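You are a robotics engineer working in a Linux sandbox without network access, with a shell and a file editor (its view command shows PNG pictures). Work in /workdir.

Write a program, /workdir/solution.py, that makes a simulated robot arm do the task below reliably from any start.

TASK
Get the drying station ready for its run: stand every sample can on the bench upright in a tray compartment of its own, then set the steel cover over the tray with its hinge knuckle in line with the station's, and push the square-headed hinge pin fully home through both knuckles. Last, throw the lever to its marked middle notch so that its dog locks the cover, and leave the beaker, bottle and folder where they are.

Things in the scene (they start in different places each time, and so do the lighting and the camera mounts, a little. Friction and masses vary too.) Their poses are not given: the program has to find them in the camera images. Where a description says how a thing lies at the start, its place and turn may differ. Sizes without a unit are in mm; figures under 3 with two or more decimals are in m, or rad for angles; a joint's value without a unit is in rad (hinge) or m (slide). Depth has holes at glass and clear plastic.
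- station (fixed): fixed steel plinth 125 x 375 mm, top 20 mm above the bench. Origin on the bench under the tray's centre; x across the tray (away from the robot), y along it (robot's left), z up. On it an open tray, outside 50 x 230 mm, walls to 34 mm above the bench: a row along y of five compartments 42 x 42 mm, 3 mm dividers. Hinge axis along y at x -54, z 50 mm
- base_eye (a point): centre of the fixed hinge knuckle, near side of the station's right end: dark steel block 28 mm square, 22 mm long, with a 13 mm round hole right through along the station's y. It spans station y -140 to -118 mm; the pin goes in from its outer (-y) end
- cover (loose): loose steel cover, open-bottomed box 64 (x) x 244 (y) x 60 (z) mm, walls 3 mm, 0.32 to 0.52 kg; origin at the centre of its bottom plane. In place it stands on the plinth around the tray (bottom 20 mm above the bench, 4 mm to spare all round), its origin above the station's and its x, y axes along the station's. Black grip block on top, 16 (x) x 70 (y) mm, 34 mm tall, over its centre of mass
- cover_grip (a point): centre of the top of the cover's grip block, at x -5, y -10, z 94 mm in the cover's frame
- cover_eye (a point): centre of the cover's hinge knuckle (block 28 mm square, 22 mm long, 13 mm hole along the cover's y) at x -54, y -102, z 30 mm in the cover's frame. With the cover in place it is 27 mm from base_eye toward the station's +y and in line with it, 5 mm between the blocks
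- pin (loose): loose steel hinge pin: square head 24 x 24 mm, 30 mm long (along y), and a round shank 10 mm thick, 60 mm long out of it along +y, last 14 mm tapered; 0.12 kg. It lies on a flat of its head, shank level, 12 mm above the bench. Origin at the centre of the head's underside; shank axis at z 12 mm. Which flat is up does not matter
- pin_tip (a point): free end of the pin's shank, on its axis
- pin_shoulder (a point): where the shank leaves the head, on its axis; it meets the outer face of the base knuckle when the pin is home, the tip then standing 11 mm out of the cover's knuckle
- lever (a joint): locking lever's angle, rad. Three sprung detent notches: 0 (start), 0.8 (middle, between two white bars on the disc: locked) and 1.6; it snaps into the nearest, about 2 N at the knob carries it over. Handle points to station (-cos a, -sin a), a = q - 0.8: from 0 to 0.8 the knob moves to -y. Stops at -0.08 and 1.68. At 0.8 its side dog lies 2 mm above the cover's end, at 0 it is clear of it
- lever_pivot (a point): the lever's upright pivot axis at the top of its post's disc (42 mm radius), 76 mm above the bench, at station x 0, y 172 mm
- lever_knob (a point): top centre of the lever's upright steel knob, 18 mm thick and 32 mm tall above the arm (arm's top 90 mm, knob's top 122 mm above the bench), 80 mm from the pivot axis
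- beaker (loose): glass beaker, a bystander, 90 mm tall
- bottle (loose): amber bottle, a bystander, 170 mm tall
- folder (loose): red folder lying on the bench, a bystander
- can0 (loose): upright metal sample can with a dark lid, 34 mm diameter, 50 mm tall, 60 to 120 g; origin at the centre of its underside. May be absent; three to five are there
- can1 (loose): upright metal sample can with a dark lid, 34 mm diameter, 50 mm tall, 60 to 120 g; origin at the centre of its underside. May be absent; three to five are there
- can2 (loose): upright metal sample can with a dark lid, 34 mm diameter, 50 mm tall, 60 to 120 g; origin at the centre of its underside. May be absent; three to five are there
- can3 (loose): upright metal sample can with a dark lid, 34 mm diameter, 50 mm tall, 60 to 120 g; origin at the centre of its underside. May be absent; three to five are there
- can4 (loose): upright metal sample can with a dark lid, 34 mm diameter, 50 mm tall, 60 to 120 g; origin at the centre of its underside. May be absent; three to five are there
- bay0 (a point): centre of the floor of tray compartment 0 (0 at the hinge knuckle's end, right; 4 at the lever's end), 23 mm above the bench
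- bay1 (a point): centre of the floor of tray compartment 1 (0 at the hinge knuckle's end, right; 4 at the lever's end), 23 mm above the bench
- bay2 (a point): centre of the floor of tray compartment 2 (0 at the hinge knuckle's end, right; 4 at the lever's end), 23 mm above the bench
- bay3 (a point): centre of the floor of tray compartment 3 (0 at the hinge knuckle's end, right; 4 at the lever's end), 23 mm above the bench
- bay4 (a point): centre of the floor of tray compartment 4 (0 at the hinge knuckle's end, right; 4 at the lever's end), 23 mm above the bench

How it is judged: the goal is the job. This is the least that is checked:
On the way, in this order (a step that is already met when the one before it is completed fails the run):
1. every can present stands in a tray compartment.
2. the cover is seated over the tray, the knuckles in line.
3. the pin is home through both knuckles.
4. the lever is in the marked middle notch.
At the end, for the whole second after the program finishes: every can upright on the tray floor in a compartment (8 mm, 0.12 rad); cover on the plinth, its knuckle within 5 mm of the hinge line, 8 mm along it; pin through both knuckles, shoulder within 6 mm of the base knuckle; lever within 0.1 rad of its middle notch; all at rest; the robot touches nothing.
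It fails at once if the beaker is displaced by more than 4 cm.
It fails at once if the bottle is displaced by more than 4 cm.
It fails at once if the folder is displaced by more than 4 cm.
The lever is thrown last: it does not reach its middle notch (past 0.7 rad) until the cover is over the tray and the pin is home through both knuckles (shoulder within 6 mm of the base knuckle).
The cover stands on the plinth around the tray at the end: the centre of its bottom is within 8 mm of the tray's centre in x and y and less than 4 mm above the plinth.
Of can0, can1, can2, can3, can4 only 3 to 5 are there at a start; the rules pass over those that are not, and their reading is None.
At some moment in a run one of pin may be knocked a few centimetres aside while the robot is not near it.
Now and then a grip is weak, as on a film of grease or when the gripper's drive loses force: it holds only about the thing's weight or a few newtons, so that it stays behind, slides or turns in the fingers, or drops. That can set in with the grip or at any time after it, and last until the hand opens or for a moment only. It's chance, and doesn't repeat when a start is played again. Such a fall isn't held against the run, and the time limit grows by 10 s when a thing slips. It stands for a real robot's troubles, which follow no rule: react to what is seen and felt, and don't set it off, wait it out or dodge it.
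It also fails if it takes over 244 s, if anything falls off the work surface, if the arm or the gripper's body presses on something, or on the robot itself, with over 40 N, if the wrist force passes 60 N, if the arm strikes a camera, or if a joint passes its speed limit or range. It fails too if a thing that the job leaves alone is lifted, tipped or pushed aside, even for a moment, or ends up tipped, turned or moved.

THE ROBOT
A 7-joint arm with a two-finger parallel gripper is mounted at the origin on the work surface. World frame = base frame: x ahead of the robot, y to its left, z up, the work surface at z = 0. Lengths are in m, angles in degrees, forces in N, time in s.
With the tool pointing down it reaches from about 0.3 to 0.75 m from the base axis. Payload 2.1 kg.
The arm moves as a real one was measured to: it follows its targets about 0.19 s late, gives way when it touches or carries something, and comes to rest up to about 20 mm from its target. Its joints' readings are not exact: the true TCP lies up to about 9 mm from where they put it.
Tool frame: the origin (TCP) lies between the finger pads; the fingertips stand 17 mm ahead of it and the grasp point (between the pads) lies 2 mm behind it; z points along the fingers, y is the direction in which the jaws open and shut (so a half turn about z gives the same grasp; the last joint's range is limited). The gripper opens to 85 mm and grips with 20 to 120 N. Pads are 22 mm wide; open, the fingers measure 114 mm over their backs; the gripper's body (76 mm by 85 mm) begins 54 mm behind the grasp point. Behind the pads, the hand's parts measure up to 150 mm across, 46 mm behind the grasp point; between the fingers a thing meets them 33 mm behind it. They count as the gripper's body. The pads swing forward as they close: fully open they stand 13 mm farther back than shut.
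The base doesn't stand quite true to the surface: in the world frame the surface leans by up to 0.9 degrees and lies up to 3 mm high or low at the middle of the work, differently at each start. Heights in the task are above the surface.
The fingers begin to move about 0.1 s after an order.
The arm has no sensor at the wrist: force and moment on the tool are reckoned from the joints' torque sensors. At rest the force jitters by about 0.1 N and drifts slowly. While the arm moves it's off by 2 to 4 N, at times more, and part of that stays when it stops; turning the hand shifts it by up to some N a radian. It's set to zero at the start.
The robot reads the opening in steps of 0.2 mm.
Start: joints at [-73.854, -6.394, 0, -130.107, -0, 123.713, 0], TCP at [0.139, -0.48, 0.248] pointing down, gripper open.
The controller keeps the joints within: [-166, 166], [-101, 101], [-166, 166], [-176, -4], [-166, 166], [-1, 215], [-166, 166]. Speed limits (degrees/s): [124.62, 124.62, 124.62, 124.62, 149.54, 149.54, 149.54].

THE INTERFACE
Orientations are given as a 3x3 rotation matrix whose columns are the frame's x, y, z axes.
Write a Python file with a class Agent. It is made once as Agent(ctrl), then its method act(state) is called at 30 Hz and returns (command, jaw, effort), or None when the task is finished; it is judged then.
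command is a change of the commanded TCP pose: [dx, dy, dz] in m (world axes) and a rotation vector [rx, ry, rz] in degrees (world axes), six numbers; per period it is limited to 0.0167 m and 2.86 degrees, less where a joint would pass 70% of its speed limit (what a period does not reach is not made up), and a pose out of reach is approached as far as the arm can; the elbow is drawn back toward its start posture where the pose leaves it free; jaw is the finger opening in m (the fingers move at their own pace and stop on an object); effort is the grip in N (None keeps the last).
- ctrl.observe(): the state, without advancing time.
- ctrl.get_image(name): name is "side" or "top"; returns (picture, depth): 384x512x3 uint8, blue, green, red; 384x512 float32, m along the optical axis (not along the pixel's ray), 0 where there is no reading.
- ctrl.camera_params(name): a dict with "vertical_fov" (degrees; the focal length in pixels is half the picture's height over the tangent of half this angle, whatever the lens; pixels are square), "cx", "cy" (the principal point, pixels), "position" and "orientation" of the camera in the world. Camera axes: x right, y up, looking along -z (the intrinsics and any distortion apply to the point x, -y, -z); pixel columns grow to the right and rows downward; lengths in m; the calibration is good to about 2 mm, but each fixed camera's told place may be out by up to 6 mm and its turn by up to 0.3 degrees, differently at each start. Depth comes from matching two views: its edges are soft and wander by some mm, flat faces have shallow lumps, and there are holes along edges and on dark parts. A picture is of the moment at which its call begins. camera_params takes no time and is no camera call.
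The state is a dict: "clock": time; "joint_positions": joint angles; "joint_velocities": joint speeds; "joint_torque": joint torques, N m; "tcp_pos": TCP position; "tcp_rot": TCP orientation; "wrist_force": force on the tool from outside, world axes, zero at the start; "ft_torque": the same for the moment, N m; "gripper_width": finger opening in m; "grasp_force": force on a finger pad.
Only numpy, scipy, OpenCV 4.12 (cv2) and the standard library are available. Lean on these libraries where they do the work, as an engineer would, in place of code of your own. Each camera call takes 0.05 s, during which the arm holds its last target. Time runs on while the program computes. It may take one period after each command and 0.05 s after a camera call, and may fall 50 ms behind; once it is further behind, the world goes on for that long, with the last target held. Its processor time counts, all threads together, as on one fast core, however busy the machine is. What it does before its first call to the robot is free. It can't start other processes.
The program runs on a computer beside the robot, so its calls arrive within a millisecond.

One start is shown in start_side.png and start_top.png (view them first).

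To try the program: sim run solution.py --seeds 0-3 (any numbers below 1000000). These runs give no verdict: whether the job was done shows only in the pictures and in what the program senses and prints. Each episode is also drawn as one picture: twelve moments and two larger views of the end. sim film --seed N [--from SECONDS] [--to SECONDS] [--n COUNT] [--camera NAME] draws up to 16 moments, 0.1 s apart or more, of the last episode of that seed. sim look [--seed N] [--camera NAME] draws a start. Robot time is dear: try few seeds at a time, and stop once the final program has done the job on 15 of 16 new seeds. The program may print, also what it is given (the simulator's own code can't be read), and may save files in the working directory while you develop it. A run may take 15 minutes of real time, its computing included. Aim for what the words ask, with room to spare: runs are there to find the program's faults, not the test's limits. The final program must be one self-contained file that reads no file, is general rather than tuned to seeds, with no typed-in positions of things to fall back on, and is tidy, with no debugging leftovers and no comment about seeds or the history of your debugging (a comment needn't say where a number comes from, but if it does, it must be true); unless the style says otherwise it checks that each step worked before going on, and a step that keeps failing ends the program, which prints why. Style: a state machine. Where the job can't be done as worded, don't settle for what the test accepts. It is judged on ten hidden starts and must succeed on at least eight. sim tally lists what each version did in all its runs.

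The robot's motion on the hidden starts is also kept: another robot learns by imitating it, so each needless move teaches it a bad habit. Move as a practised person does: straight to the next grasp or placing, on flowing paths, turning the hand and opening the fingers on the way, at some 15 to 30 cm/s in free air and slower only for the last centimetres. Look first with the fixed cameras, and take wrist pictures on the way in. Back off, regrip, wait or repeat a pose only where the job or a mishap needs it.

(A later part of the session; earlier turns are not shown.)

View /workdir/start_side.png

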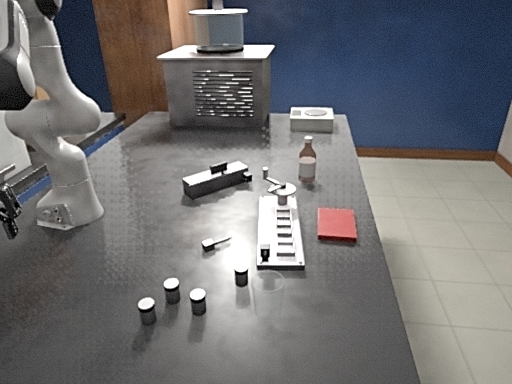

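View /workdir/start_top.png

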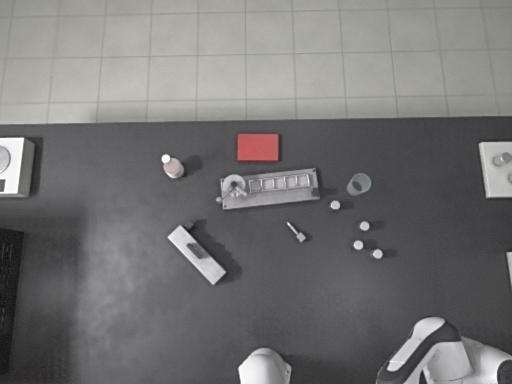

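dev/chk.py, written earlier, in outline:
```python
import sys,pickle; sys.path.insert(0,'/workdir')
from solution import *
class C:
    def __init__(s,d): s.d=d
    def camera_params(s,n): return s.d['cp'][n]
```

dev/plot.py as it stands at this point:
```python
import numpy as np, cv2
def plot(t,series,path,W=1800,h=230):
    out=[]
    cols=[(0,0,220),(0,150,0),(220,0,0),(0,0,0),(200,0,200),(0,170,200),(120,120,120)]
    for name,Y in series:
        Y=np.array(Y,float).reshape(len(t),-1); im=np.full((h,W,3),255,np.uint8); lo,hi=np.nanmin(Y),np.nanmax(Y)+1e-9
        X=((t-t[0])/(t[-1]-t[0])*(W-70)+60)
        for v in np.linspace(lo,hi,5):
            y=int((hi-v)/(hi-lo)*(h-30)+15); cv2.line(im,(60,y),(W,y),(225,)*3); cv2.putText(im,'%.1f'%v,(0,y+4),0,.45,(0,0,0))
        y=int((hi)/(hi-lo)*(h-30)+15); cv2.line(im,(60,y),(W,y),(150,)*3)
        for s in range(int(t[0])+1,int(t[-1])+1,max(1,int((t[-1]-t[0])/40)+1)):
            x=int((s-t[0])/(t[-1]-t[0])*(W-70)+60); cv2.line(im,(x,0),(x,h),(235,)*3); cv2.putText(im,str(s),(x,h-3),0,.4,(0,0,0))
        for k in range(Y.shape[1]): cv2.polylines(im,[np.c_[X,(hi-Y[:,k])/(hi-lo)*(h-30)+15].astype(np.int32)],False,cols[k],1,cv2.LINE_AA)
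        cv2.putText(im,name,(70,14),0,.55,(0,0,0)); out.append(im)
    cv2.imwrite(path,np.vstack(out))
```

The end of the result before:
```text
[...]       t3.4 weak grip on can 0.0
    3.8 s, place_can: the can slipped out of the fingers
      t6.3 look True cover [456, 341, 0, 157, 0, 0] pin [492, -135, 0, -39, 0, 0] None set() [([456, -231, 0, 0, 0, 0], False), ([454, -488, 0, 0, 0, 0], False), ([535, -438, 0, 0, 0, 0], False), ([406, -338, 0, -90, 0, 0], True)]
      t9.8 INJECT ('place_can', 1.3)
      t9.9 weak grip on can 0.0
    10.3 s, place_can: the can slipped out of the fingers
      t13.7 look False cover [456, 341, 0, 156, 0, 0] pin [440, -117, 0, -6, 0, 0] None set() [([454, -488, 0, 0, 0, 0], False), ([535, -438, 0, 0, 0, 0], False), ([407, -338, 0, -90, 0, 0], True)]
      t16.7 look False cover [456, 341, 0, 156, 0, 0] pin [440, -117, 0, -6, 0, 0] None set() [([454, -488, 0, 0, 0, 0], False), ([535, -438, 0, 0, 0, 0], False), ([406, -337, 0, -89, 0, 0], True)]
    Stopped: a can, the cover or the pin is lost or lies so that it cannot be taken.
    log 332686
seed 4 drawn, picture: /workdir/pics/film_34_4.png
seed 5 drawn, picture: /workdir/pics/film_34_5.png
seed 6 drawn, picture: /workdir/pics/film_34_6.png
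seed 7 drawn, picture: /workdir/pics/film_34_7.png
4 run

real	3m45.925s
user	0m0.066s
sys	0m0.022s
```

```bash
cd /workdir; mkdir -p data/keep; cp data/r358252.pkl data/rA.pkl; cp data/r355578.pkl data/rB.pkl; cp data/r396746.pkl data/rC.pkl; cp data/r332686.pkl data/rD.pkl; cat > dev/last.py <<'E'
from chk import *
out=[]
for k in sys.argv[1:]:
    k,t=k.split(':'); d=pickle.load(open('data/r%s.pkl'%k,'rb')); r=min([x for x in d['ims'] if x[0]=='top'],key=lambda x:abs(x[1]['clock']-float(t)))[3]
    out.append(cv2.resize(r[0][100:310,130:450],None,fx=3,fy=3,interpolation=cv2.INTER_CUBIC))
out+=[out[0]*0]*(len(out)%2)
cv2.imwrite('/tmp/b.png',np.vstack([np.hstack(out[i:i+2]) for i in range(0,len(out),2)]))
E
python3 dev/last.py A:8.3 B:9.2 C:43 D:16.7; sim film --seed 4 --from 21 --to 35 --n 16
```

View /tmp/b.png

View /workdir/pics/film_34_6.png

```text
picture: /workdir/pics/part_0_4.png
```

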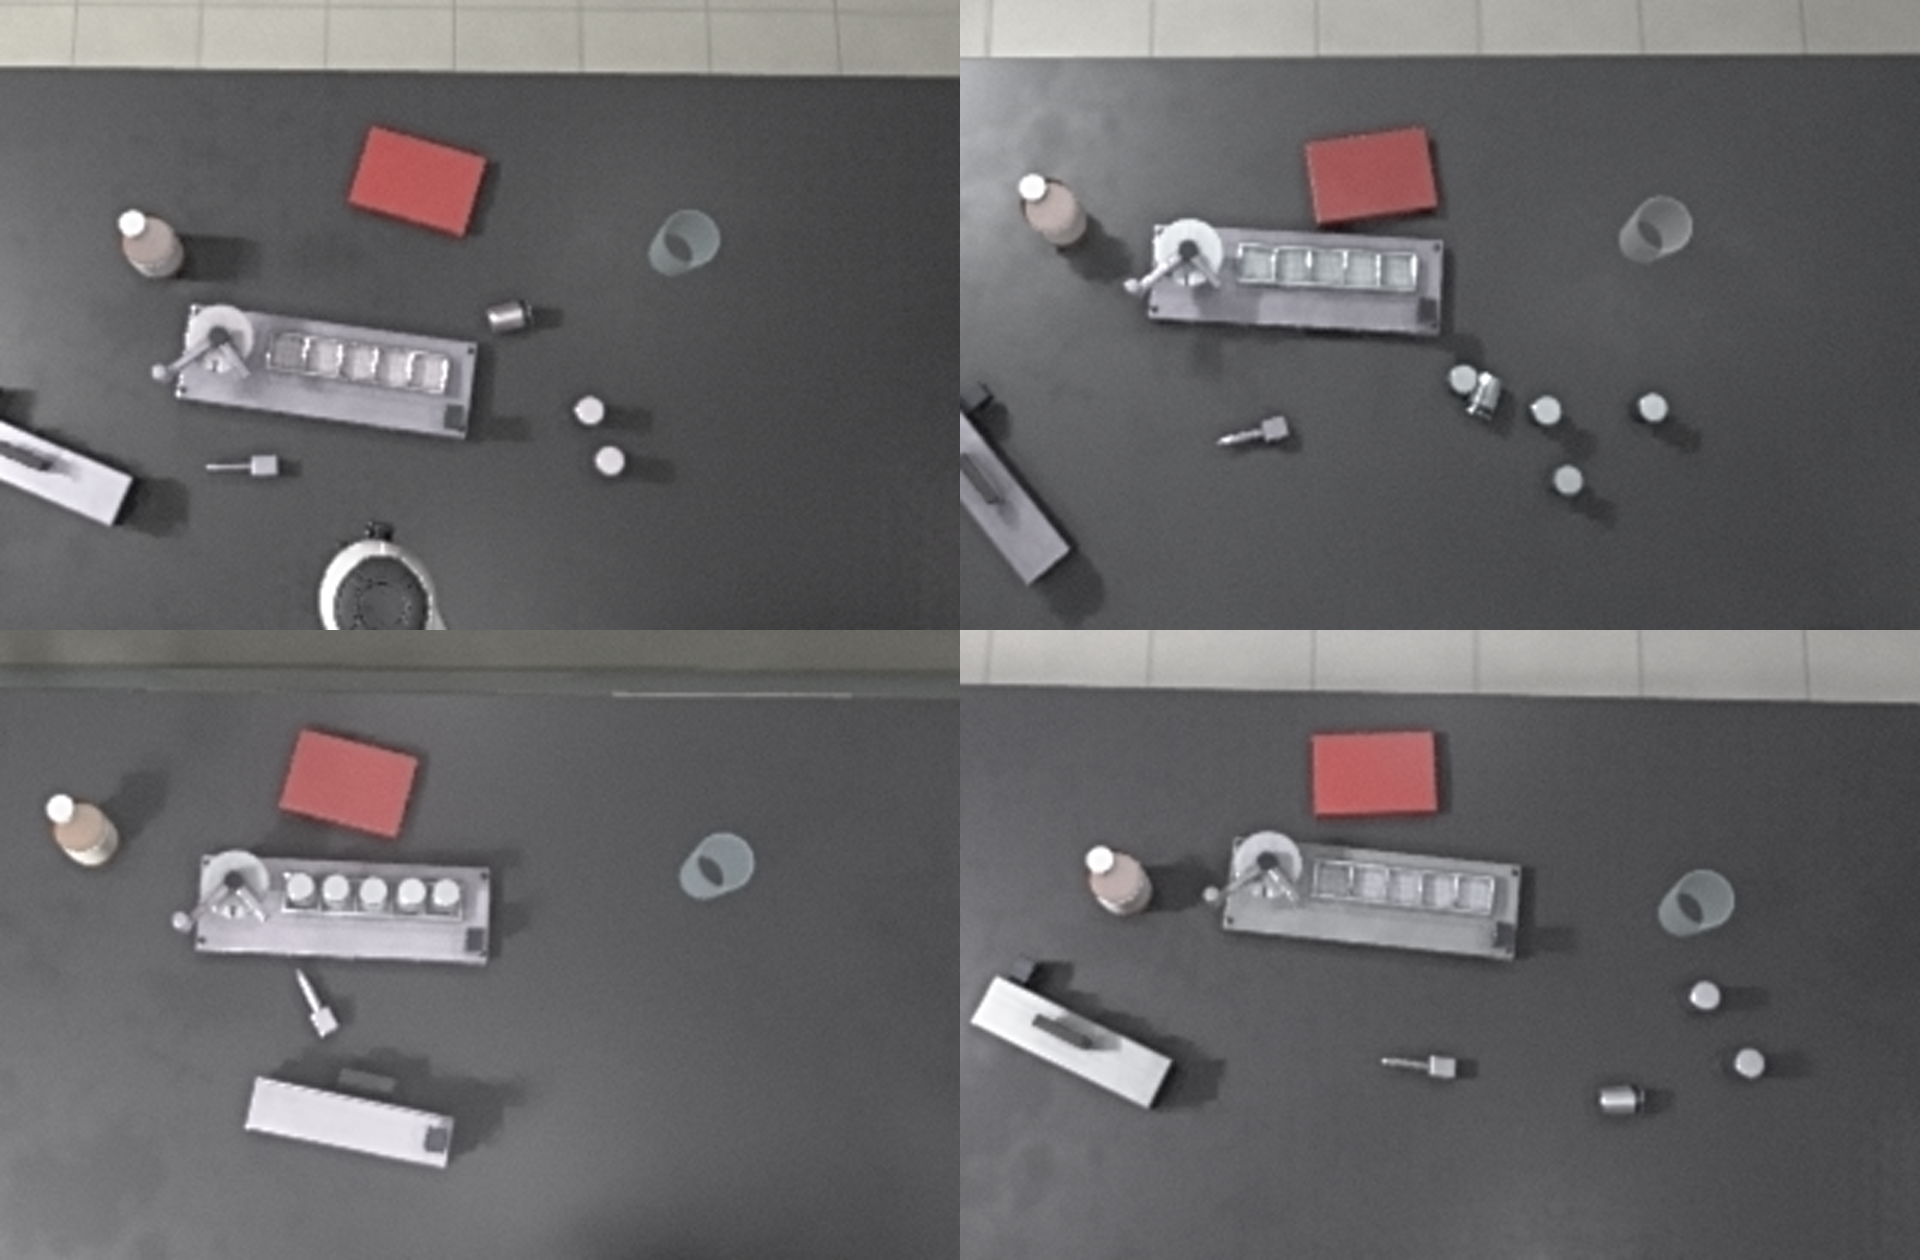

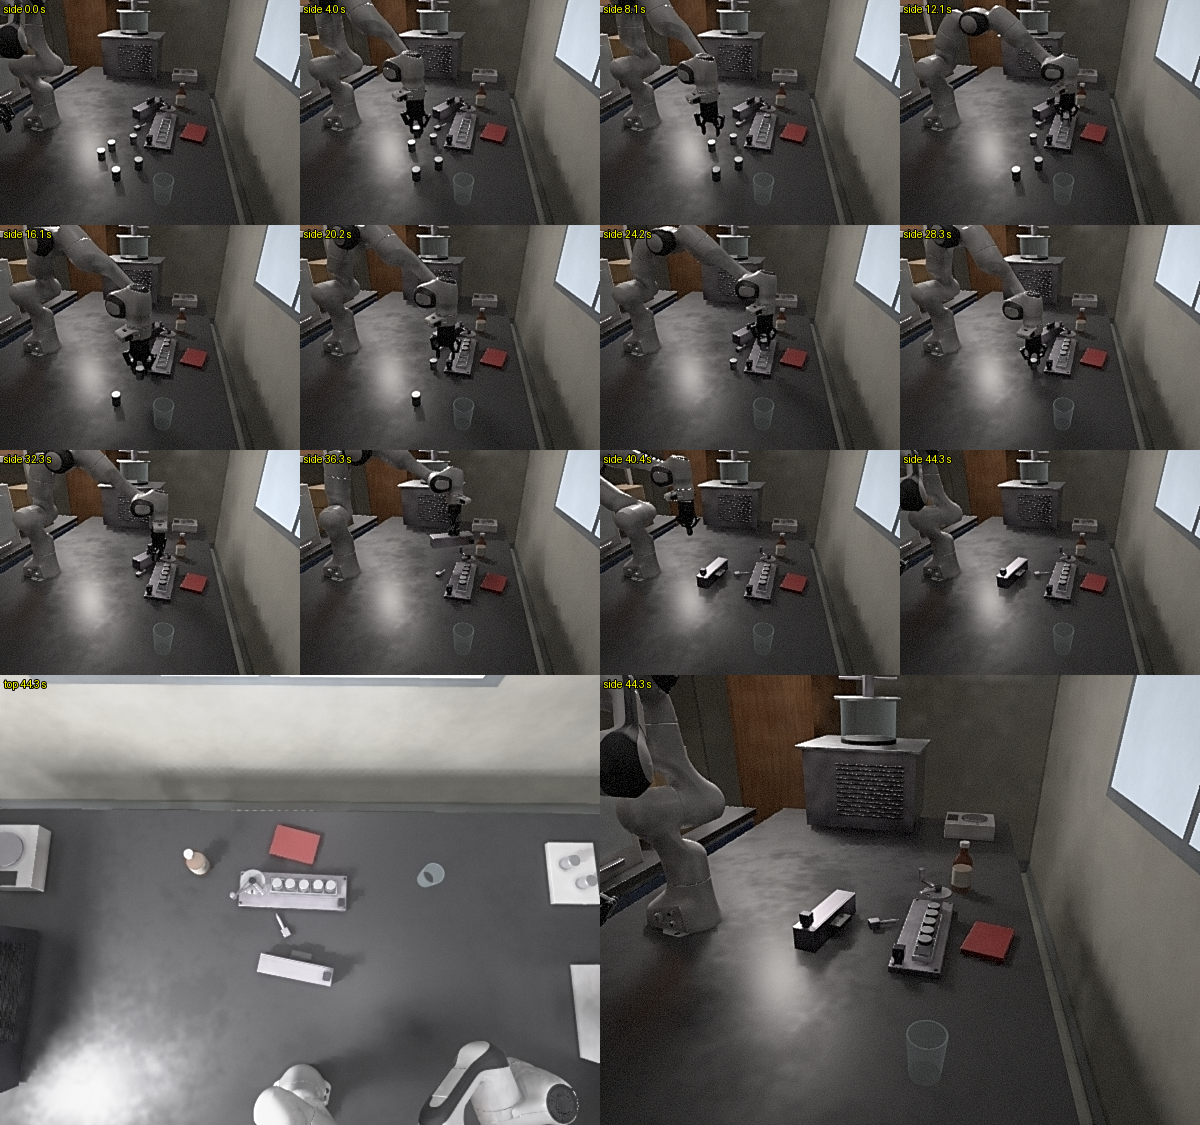

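View /workdir/pics/part_0_4.png

View /workdir/pics/film_34_7.png

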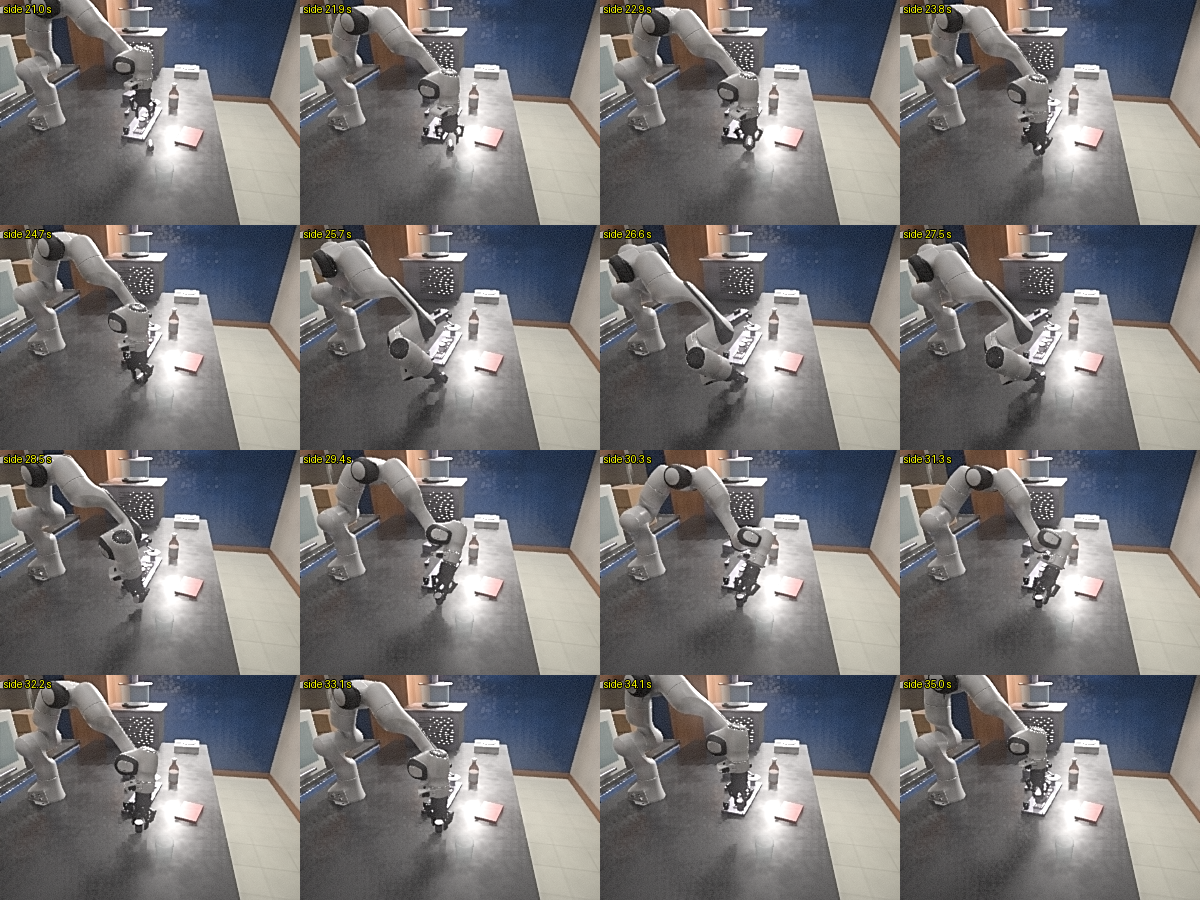

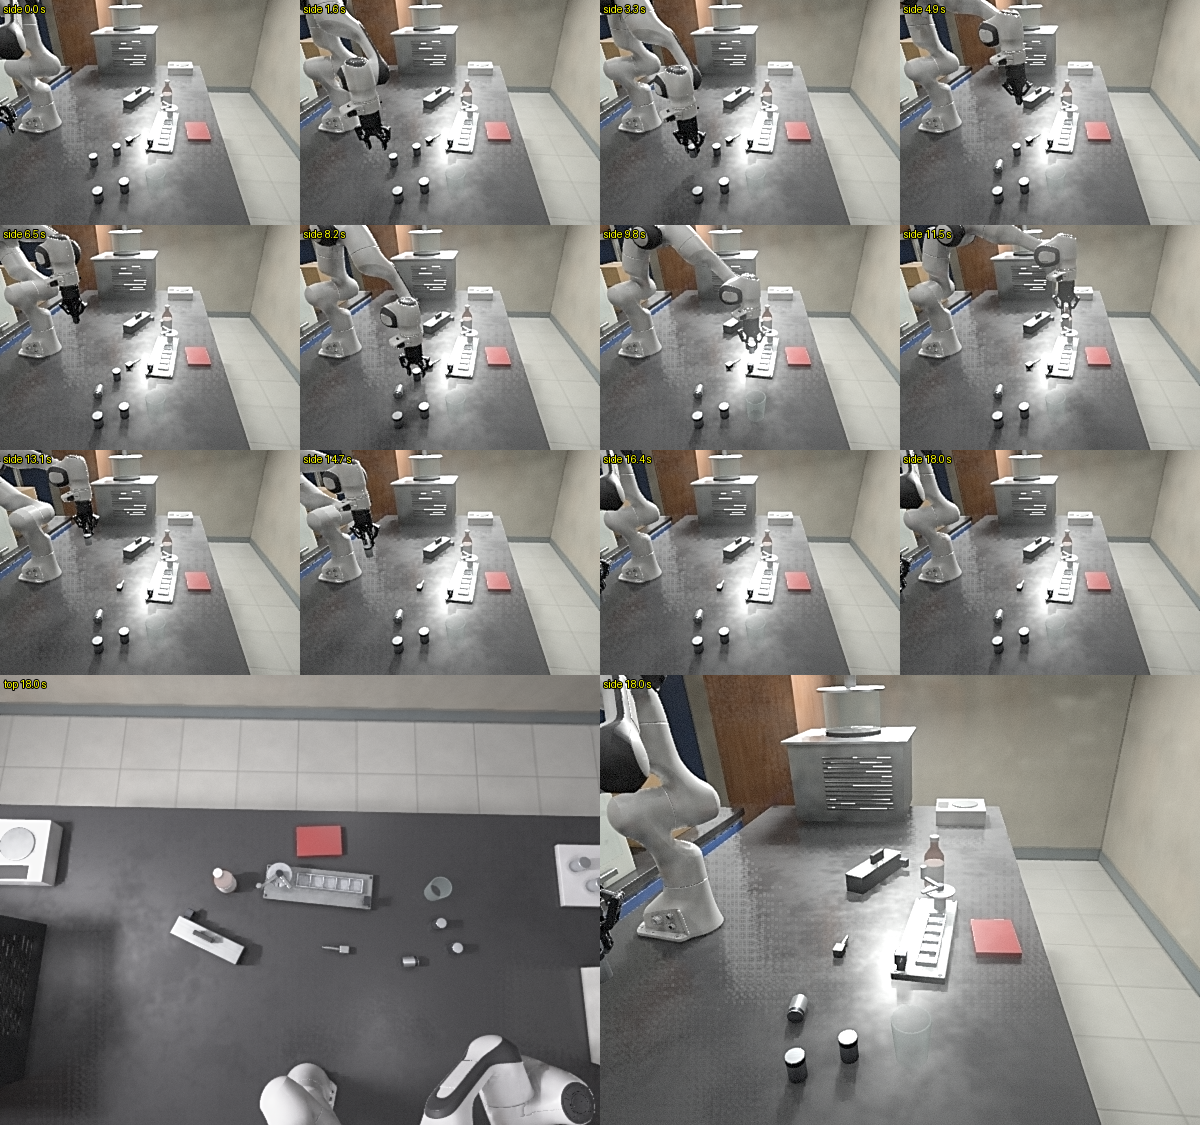

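```bash
cd /workdir; cat > dev/ly.py <<'E'
from chk import *
from plot import plot
out=[];P=[];Z=[]
for k,t,x,y,a in(('A',8.3,595,-159,-78),('D',6.2,406,-338,-90),('D',16.7,406,-338,-90),('B',9.2,478,-186,160)):
    d=pickle.load(open('data/r%s.pkl'%k,'rb')); cam=Camera(C(d),'top'); cam.pose=d['top']
    v=View(cam,[x[3] for x in sorted([x for x in d['ims'] if x[0]=='top'],key=lambda x:abs(x[1]['clock']-t))[:2]])
    T=pose(x/1e3,y/1e3,0,np.radians(a)); X,Y=np.meshgrid(np.arange(-45,45,.2),np.arange(35,-35,-.2)); pts=transform(T,np.stack([X/1e3,Y/1e3,X*0+.03],-1))
    g=v.sample(v.grey,pts); z=np.nan_to_num(v.surface(pts)[...,2])
    out.append(np.vstack([g,z*5000])); P.append(g[135:215].mean(0)); Z.append(z[135:215].mean(0)*1e3)
plot(X[0]+45,[('g',np.array(P).T),('z',np.array(Z).T)],'/tmp/a.png')
cv2.imwrite('/tmp/b.png',np.vstack([cv2.cvtColor(np.clip(np.hstack(out),0,255).astype(np.uint8),8),cv2.imread('/tmp/a.png')]))
E
python3 dev/ly.py
```

View /tmp/b.png

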